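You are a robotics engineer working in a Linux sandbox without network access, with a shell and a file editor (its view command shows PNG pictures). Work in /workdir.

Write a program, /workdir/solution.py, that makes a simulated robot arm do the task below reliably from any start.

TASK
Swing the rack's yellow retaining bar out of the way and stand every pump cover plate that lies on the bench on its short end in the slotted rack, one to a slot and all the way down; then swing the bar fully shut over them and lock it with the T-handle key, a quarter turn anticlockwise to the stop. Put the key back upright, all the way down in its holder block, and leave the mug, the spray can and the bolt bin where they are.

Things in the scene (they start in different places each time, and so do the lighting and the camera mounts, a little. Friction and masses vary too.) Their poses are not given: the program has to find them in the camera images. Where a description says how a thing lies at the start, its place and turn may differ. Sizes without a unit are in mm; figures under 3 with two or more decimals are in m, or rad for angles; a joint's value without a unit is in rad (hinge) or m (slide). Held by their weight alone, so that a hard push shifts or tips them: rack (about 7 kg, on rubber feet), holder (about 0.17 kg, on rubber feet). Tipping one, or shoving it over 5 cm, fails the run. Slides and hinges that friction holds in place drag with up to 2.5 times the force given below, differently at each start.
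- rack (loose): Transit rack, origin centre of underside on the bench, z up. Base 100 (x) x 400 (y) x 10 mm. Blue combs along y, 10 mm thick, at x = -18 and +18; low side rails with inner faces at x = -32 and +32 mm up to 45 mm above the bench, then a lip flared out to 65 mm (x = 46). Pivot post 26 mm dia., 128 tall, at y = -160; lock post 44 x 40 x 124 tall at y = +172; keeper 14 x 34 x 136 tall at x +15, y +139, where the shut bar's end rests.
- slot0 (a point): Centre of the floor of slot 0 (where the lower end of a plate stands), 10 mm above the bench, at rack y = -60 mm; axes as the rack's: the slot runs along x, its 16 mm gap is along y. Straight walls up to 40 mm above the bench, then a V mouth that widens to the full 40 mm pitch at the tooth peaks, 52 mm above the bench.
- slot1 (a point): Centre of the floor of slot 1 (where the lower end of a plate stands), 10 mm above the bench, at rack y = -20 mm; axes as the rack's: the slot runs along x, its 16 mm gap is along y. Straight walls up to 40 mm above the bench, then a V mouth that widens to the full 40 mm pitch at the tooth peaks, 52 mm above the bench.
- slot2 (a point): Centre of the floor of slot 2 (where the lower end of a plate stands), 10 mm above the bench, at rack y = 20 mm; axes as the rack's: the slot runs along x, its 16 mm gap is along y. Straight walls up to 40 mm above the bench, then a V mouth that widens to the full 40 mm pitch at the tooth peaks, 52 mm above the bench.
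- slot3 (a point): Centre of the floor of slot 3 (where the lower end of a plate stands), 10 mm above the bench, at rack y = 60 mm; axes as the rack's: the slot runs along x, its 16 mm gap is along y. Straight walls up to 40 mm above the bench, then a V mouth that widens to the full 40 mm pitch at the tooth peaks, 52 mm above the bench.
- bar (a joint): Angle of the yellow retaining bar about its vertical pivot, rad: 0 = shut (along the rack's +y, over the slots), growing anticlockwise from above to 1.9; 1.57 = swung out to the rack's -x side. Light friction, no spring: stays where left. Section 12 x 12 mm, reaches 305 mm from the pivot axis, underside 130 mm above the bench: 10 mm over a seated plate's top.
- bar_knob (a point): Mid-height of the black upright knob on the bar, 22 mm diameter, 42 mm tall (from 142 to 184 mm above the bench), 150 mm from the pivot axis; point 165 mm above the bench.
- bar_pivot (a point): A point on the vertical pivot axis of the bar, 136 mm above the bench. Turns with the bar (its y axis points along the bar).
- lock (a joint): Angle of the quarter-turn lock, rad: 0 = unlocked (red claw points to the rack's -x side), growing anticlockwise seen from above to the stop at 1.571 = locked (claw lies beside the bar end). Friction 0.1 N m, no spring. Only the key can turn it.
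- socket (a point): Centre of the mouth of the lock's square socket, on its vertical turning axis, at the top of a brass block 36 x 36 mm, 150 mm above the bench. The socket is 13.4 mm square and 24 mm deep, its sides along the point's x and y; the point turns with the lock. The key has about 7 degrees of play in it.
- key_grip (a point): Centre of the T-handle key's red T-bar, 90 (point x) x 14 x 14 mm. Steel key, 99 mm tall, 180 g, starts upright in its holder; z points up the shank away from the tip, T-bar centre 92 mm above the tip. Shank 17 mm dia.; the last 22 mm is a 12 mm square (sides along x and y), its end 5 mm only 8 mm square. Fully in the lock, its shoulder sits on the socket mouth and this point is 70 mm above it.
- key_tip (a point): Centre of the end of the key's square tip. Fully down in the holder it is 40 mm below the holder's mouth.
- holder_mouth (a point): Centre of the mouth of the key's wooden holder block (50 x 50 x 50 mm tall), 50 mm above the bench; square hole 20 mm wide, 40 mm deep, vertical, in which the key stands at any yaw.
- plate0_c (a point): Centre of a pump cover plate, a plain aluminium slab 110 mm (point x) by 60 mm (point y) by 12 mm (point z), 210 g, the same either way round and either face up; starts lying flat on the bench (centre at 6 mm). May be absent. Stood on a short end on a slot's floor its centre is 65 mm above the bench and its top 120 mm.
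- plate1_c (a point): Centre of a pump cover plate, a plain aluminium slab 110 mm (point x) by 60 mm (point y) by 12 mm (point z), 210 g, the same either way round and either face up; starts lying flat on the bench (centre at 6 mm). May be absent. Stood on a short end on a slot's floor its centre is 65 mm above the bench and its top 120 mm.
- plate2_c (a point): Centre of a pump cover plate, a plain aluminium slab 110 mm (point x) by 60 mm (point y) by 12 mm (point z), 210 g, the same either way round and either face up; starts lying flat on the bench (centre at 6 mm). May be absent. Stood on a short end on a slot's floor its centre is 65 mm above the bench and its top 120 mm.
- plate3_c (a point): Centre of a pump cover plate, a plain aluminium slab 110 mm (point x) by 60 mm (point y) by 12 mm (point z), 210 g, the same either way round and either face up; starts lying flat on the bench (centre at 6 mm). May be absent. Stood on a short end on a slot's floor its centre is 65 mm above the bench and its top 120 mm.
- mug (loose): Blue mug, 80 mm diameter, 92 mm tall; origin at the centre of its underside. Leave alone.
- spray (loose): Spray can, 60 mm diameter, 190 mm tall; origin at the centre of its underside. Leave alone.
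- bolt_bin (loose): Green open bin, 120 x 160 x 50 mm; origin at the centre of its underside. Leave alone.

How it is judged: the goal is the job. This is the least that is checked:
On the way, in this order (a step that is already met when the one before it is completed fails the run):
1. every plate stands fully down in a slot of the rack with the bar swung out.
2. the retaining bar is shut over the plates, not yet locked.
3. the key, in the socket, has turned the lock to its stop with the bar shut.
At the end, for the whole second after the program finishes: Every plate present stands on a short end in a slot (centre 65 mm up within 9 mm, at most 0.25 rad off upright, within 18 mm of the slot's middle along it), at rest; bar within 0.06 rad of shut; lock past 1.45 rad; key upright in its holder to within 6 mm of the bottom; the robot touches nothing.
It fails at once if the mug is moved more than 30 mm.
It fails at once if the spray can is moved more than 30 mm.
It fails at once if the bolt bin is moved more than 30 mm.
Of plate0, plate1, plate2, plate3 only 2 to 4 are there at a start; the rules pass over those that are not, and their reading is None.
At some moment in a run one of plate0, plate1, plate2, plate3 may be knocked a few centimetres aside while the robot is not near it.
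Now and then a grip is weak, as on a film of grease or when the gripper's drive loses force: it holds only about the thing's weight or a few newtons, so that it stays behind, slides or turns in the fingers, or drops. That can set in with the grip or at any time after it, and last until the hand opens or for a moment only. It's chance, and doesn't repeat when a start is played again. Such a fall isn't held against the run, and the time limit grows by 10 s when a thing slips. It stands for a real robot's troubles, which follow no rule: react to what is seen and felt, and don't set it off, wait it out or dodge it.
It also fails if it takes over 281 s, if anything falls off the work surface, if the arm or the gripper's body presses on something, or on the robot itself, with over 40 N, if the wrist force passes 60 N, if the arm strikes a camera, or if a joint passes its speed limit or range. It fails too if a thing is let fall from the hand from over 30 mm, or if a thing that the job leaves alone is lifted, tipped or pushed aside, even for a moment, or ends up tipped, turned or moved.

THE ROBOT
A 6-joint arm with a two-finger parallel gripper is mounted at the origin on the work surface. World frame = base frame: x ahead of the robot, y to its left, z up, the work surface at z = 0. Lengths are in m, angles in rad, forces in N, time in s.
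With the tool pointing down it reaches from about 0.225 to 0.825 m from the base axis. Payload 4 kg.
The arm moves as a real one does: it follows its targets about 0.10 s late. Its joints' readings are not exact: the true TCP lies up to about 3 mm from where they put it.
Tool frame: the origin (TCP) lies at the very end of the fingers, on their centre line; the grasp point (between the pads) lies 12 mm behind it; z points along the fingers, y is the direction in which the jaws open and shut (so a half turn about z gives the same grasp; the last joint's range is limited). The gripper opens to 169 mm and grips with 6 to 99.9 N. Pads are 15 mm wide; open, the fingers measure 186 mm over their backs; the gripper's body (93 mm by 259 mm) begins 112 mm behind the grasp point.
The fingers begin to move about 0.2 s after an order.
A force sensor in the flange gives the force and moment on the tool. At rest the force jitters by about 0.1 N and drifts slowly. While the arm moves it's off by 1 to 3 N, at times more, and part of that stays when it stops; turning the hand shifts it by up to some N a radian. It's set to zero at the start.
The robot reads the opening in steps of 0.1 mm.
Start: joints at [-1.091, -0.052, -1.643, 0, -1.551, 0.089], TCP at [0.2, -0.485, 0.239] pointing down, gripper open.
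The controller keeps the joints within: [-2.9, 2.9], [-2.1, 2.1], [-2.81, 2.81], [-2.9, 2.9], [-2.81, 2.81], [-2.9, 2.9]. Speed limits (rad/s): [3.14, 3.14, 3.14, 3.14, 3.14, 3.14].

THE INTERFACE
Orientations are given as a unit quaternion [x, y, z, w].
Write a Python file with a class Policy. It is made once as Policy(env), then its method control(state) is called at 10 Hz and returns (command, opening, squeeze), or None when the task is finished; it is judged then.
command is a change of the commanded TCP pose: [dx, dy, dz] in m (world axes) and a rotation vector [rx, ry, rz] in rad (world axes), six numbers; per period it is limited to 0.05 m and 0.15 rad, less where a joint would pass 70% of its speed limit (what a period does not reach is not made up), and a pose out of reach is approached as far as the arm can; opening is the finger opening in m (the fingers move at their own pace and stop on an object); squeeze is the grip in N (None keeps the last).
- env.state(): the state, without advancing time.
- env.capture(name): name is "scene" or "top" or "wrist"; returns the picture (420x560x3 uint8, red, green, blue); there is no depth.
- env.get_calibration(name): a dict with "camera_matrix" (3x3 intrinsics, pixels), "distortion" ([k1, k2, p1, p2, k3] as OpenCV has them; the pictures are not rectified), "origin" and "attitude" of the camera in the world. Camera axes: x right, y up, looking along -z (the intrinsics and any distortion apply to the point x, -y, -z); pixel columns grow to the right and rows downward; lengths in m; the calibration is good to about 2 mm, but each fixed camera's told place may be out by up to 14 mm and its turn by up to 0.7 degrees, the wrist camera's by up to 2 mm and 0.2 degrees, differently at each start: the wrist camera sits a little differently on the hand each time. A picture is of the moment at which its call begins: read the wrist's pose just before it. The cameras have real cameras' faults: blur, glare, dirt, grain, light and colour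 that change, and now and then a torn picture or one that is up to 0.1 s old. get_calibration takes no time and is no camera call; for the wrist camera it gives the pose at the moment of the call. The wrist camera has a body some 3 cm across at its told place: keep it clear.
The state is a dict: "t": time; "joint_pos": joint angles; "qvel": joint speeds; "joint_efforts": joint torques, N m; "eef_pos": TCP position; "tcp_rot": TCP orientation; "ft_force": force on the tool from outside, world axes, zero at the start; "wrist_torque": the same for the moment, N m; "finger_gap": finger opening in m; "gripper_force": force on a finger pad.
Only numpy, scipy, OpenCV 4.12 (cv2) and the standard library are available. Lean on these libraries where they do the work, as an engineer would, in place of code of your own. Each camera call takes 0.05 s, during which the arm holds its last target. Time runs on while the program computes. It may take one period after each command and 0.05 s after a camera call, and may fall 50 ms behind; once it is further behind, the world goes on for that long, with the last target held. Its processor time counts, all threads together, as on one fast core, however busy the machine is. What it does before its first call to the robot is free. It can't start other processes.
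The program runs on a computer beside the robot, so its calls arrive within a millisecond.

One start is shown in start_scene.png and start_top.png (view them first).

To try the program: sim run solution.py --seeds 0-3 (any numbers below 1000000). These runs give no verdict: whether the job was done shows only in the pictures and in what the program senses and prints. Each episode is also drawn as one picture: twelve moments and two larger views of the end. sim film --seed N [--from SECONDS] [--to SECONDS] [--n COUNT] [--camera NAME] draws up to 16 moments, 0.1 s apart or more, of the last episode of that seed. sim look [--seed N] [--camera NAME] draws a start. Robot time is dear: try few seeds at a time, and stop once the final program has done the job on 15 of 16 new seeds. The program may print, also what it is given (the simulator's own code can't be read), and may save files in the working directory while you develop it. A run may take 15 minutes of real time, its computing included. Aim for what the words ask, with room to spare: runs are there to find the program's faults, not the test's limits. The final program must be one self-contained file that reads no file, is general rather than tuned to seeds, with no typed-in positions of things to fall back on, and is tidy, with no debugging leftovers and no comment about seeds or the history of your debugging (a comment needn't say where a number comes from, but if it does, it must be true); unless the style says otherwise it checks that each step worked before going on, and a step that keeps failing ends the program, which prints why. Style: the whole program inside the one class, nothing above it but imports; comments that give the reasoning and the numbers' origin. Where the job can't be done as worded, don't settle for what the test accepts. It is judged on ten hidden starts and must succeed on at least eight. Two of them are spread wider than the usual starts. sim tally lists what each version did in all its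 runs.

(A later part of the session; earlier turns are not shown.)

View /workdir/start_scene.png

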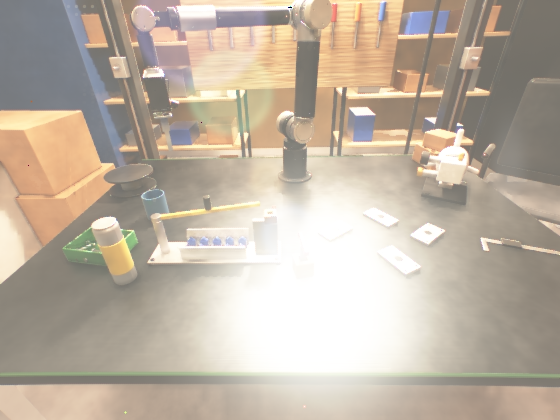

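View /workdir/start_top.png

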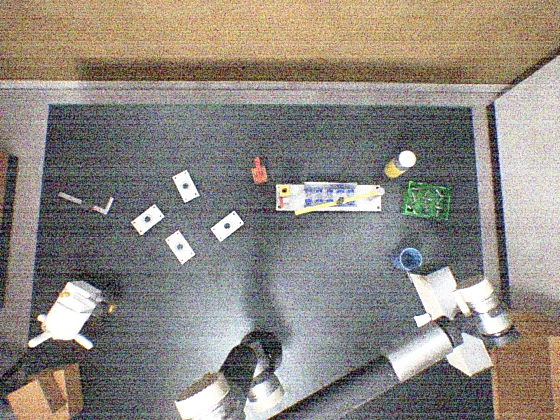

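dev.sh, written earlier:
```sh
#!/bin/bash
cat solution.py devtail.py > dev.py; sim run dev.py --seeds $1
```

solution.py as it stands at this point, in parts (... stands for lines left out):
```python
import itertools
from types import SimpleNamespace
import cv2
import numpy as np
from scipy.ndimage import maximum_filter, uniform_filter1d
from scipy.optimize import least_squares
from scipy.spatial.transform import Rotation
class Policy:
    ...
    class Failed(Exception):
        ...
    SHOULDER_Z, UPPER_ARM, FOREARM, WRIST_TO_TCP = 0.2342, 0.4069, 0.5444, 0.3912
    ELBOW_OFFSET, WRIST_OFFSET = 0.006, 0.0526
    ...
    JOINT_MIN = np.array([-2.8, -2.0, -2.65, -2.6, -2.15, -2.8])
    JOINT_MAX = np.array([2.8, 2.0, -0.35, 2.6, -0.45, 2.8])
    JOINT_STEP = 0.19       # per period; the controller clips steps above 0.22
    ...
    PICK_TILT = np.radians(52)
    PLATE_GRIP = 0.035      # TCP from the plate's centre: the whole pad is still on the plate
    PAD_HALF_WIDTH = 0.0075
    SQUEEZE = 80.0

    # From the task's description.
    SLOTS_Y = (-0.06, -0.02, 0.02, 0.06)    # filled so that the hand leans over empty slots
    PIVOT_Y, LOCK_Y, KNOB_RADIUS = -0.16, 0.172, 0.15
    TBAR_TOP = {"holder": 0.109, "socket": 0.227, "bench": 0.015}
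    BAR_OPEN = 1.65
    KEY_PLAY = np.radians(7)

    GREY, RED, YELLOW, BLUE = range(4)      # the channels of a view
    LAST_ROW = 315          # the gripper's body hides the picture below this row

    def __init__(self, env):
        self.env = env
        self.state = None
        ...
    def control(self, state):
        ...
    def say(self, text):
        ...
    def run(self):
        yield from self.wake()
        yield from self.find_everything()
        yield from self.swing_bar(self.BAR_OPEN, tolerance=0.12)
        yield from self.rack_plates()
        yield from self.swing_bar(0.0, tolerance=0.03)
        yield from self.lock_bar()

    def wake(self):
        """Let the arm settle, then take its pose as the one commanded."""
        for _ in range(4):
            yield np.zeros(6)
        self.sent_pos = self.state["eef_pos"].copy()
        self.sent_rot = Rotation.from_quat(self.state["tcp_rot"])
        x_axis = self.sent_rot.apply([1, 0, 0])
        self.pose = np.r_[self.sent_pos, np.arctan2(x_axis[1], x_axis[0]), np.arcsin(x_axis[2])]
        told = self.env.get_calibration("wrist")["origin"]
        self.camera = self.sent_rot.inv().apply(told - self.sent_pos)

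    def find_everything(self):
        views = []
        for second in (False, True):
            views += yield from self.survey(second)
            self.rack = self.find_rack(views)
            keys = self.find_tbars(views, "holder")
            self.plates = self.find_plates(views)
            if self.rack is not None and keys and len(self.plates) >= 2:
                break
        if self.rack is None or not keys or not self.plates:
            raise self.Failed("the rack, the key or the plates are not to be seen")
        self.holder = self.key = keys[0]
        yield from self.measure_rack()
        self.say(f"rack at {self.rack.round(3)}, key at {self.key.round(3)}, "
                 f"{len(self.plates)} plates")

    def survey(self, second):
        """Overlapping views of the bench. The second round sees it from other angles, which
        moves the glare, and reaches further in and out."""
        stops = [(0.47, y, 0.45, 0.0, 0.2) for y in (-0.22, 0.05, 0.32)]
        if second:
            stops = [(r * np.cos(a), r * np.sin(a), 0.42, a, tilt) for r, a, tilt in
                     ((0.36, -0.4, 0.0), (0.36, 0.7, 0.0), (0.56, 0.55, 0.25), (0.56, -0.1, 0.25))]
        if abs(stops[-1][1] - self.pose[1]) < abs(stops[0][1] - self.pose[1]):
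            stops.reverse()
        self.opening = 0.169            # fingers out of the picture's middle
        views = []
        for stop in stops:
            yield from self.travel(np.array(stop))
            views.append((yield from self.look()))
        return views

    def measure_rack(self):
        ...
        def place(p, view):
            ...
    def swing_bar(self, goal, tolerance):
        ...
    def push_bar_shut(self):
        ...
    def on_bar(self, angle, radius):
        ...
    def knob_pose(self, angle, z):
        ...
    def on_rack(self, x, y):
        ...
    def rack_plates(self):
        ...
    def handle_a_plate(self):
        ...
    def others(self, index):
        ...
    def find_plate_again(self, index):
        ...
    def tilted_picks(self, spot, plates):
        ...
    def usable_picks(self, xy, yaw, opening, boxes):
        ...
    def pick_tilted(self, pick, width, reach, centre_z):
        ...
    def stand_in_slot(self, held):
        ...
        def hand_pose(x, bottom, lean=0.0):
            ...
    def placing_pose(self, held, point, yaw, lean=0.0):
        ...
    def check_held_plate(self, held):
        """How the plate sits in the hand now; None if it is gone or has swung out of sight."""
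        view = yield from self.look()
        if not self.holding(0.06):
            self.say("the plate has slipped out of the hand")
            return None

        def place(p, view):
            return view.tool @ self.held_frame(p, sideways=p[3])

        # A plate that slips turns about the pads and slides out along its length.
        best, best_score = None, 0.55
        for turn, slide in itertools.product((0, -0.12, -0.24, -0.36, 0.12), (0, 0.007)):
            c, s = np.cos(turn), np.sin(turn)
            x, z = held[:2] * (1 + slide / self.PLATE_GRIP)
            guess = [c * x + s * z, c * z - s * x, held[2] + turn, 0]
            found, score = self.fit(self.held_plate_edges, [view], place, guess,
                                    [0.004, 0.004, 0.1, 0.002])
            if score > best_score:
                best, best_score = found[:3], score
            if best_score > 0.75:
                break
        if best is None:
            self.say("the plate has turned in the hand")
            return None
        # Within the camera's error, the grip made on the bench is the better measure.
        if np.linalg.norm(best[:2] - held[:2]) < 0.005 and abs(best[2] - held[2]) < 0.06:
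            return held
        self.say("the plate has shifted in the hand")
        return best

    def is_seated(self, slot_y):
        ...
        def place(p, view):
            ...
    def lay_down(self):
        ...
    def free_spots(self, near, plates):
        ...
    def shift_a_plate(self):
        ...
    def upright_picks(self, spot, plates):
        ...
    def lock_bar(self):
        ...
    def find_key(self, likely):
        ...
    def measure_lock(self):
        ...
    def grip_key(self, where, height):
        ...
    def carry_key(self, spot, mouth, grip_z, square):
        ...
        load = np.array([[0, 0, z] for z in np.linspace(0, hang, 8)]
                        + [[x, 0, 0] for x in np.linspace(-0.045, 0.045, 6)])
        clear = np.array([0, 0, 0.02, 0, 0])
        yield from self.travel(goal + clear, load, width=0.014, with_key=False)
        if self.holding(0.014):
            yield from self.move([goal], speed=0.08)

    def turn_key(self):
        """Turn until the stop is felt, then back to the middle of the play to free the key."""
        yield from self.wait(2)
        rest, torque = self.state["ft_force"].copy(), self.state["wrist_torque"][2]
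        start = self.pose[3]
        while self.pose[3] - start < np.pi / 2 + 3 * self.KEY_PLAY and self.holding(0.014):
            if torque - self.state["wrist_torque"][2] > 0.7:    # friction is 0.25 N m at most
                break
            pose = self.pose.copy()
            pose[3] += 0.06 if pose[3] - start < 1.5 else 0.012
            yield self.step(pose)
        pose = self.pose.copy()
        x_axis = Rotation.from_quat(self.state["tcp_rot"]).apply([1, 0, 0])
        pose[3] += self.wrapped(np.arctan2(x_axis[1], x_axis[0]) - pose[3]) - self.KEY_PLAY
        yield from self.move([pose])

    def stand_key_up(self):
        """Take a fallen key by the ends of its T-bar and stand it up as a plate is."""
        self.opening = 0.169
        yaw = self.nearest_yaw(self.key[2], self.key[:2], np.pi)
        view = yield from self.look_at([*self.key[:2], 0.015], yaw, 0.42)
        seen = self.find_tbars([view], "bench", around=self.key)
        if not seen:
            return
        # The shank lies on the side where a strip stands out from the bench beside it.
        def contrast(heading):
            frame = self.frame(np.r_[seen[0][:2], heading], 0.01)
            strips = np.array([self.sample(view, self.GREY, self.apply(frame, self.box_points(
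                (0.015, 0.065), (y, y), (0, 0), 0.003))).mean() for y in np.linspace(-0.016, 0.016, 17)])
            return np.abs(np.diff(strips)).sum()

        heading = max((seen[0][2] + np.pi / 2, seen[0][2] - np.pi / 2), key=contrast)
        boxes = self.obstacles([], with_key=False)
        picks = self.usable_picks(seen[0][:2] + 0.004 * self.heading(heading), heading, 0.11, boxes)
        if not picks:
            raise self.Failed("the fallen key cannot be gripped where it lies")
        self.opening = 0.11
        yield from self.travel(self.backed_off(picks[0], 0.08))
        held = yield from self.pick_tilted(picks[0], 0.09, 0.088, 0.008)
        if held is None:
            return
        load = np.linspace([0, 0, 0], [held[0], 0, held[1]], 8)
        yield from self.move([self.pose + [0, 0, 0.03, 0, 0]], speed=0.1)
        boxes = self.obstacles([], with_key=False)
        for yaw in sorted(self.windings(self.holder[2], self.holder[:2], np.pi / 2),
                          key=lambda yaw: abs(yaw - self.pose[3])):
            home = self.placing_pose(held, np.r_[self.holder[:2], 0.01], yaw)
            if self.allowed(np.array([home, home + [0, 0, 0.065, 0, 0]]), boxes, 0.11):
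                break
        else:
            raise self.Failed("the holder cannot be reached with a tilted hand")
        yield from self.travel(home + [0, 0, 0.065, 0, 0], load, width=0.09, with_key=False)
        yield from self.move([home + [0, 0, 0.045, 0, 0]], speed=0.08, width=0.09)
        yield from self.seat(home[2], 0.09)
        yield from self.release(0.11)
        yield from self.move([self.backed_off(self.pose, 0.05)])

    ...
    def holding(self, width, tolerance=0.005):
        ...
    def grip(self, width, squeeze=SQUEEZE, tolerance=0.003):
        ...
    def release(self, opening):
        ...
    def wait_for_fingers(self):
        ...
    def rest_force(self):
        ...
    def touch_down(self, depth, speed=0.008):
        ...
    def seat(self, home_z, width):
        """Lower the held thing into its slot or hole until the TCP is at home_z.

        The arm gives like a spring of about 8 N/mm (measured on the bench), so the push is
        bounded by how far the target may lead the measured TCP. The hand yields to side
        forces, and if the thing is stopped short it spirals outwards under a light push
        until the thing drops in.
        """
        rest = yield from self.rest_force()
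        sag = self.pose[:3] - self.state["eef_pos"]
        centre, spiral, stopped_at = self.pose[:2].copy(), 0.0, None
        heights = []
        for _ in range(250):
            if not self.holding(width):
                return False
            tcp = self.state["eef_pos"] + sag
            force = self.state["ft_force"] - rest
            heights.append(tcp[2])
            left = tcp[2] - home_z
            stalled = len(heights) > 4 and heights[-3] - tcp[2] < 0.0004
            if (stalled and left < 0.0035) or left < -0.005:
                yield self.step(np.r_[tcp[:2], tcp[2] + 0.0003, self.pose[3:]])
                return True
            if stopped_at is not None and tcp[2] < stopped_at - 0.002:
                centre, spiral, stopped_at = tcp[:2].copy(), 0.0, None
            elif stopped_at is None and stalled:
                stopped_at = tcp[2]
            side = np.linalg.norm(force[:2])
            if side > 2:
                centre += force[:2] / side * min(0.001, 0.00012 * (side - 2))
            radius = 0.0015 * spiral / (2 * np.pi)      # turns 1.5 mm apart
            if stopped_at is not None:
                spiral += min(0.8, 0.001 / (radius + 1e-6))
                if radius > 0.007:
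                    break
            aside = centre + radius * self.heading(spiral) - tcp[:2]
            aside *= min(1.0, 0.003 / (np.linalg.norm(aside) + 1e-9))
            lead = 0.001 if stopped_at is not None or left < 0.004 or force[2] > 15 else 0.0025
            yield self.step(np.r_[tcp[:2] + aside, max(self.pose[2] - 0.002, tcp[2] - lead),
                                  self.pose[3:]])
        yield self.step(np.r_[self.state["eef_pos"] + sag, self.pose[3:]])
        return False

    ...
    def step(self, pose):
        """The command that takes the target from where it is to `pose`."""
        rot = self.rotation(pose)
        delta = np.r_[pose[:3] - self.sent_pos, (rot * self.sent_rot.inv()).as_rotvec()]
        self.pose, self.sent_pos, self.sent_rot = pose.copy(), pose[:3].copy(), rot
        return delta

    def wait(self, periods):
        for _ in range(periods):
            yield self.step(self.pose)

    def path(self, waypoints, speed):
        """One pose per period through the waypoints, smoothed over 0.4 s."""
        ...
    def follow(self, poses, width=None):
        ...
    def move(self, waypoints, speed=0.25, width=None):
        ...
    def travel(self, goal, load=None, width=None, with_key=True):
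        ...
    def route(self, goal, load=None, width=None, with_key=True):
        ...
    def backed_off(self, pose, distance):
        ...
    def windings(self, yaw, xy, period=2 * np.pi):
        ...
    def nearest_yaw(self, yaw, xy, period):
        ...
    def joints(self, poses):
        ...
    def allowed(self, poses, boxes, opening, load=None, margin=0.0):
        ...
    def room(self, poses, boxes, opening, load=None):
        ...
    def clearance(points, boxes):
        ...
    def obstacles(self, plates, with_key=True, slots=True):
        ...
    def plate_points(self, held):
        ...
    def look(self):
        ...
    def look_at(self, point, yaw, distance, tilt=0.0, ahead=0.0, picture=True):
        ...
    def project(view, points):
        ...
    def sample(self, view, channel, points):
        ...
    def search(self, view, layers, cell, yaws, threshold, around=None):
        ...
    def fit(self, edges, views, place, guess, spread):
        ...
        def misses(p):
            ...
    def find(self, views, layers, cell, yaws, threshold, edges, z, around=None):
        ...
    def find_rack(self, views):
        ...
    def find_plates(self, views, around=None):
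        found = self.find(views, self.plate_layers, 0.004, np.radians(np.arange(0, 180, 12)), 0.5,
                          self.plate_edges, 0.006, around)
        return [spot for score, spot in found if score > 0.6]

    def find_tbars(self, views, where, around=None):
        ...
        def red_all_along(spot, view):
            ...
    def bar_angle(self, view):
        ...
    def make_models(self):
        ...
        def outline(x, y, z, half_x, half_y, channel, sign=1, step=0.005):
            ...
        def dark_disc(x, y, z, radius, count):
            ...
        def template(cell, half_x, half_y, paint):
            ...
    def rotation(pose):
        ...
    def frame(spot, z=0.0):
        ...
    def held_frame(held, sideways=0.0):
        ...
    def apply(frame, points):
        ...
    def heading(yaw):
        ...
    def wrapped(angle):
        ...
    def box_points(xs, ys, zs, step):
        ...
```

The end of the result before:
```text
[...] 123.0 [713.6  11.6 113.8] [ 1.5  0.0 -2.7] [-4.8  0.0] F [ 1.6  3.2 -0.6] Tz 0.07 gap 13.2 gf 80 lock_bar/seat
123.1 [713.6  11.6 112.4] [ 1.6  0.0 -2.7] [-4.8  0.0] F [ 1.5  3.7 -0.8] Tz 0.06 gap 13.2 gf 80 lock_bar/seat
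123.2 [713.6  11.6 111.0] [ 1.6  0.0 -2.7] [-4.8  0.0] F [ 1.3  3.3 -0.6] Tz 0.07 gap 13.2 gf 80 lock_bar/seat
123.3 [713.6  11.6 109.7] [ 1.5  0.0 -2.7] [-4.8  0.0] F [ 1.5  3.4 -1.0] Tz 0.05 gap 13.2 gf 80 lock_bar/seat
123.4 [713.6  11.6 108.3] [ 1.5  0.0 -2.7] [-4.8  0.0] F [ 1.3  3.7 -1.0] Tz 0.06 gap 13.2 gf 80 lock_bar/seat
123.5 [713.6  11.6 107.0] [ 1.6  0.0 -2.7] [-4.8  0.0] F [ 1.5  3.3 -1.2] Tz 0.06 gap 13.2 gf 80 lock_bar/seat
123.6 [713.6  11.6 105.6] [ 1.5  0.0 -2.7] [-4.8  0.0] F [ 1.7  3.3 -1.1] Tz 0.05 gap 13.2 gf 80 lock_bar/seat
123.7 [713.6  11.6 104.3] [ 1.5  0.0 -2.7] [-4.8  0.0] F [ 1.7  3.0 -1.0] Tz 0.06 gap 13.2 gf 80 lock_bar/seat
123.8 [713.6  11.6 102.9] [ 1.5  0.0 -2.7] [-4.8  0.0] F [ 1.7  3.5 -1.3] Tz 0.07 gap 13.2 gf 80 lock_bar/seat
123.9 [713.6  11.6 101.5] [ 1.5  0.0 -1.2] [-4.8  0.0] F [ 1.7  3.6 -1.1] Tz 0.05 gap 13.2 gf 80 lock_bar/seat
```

```bash
cd /workdir; cat > ed.py <<'E'
s=open('solution.py').read()
def rep(a,b):
    global s
    assert s.count(a)==1,(s.count(a),a); s=s.replace(a,b)
def between(a,b,new):
    global s
    assert s.count(a)==1,(s.count(a),a)
    i=s.index(a);j=s.index(b,i+1); s=s[:i]+new+s[j:]
def save(): open('solution.py','w').write(s)
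E
python3 - <<'E'
exec(open('ed.py').read())
between("    def wake(self):","    def find_everything",'''    def wake(self):
        self.align_target()
        x_axis = self.sent_rot.apply([1, 0, 0])
        self.pose = np.r_[self.sent_pos, np.arctan2(x_axis[1], x_axis[0]), np.arcsin(x_axis[2])]
        told = self.env.get_calibration("wrist")["origin"]
        self.camera = self.sent_rot.inv().apply(told - self.sent_pos)

''')
rep("yield from self.wake()","self.wake()")
rep('''            views.append((yield from self.look()))
        return views''','''            views.append((yield from self.look()))
            self.align_target()
        return views''')
rep('''    def wait(self, periods):''','''    def align_target(self):
        """Commands are changes of a target that cannot be read; at rest in free air it is the TCP."""
        state = self.env.state()
        self.sent_pos, self.sent_rot = state["eef_pos"].copy(), Rotation.from_quat(state["tcp_rot"])

    def wait(self, periods):''')
between("    def turn_key(self):","    def stand_key_up",'''    def turn_key(self):
        """Turn until the stop is felt, then unwind into the play so that the key comes free."""
        yield from self.wait(2)
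        rest, start = self.state["wrist_torque"][2], self.pose[3]
        turn = np.array([0, 0, 0, 1.0, 0])
        # The lock's friction is 0.25 N m at most. Besides the quarter turn the hand has to
        # take up the key's play and the give of the pads, some 20 degrees together.
        while (self.holding(0.014) and rest - self.state["wrist_torque"][2] < 0.55
               and self.pose[3] - start < np.radians(120)):
            yield self.step(self.pose + turn * (0.05 if self.pose[3] - start < 1.6 else 0.02))
        for _ in range(16):
            yield self.step(self.pose - 0.025 * turn)
            if rest - self.state["wrist_torque"][2] < 0.08:
                break

''')
rep("    KEY_PLAY = np.radians(7)\n","")
rep("(stalled and left < 0.0035) or left < -0.005","(stalled and left < 0.007) or left < -0.007")
rep("< 0.005 and abs(best[2] - held[2]) < 0.06","< 0.007 and abs(best[2] - held[2]) < 0.08")
rep("        return [spot for score, spot in found if score > 0.6]\n\n    def find_tbars",'''        rack = [] if self.rack is None else [[*self.rack, 0.05, 0.2, 1]]
        return [spot for score, spot in found
                if score > 0.6 and self.clearance(np.r_[spot[:2], 0], rack) > 0.01]

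    def find_tbars''')
save()
E
./dev.sh 0,2,5,6 2>&1
```

```text
seed 0: ran (151.21 s, 1.16 s of it while the program computed)
  peaks (forces smoothed over 0.04 s; joint_speed as a share of its limit): {'wrist_N': 13.93, 'joint_speed': 0.51}
  printed:
      10.2 s  rack at [ 0.548 -0.237 -0.195], key at [0.705 0.043 0.111], 4 plates
      16.6 s  bar at 1.650 rad
      26.8 s  the plate has shifted in the hand
      34.7 s  plate 1 stands in its slot
      51.2 s  plate 2 stands in its slot
      60.0 s  the plate has turned in the hand
      93.7 s  plate 3 stands in its slot
     113.3 s  plate 4 stands in its slot
     122.4 s  bar at 0.005 rad
     125.9 s  lock at 0.07 rad
     149.8 s  lock at 1.58 rad
     149.8 s  done
    log 369032 mount [0.0021 0.0004 0.001 ]
seed 2: ran (181.35 s, 1.65 s of it while the program computed)
  peaks (forces smoothed over 0.04 s; joint_speed as a share of its limit): {'wrist_N': 14.73, 'joint_speed': 0.5}
  printed:
      10.2 s  rack at [ 0.492 -0.25  -0.168], key at [0.614 0.074 2.619], 4 plates
      16.5 s  bar at 1.640 rad
      35.3 s  plate 1 stands in its slot
      52.5 s  plate 2 stands in its slot
      59.9 s  the plate has shifted in the hand
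      60.7 s  the plate has slipped out of the hand
      69.4 s  turning a plate that cannot be taken as it lies
      94.7 s  plate 3 stands in its slot
      96.7 s  turning a plate that cannot be taken as it lies
     108.9 s  the plate has shifted in the hand
     109.7 s  the plate has slipped out of the hand
     118.8 s  turning a plate that cannot be taken as it lies
     142.7 s  plate 4 stands in its slot
     151.7 s  bar at 0.005 rad
     154.9 s  lock at 0.09 rad
     179.9 s  lock at 1.58 rad
     179.9 s  done
    log 360074 mount [ 0.0023 -0.001  -0.0004]
seed 5: ran (116.98 s, 0.98 s of it while the program computed)
  peaks (forces smoothed over 0.04 s; joint_speed as a share of its limit): {'wrist_N': 15.42, 'joint_speed': 0.5}
  printed:
      10.0 s  rack at [ 0.468 -0.179 -0.09 ], key at [ 0.712 -0.055  2.619], 2 plates
      16.2 s  bar at 1.650 rad
      18.7 s  turning a plate that cannot be taken as it lies
      45.3 s  plate 1 stands in its slot
      47.7 s  turning a plate that cannot be taken as it lies
      71.3 s  plate 2 stands in its slot
      86.6 s  bar at 0.010 rad
      89.8 s  lock at 0.05 rad
     115.5 s  lock at 1.58 rad
     115.5 s  done
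    log 355739 mount [-0.0005 -0.0002 -0.0019]
seed 6: ran (165.83 s, 1.43 s of it while the program computed)
  peaks (forces smoothed over 0.04 s; joint_speed as a share of its limit): {'wrist_N': 12.69, 'joint_speed': 0.55}
  printed:
      10.3 s  rack at [ 0.48  -0.268 -0.052], key at [0.641 0.131 3.041], 3 plates
      16.5 s  bar at 1.645 rad
      36.9 s  plate 1 stands in its slot
      40.0 s  turning a plate that cannot be taken as it lies
      50.2 s  the plate has moved
      53.2 s  the plate is not where it was
      61.3 s  turning a plate that cannot be taken as it lies
      75.2 s  the plate has shifted in the hand
      76.0 s  the plate has slipped out of the hand
     102.3 s  plate 2 stands in its slot
     120.1 s  plate 3 stands in its slot
     135.6 s  bar at 0.005 rad
     139.1 s  lock at 0.01 rad
     164.4 s  lock at 1.56 rad
     164.4 s  done
    log 379368 mount [ 0.0014 -0.      0.0011]
seed 0 drawn, picture: /workdir/pics/film_15_0.png
seed 2 drawn, picture: /workdir/pics/film_15_2.png
seed 5 drawn, picture: /workdir/pics/film_15_5.png
seed 6 drawn, picture: /workdir/pics/film_15_6.png
4 run
```

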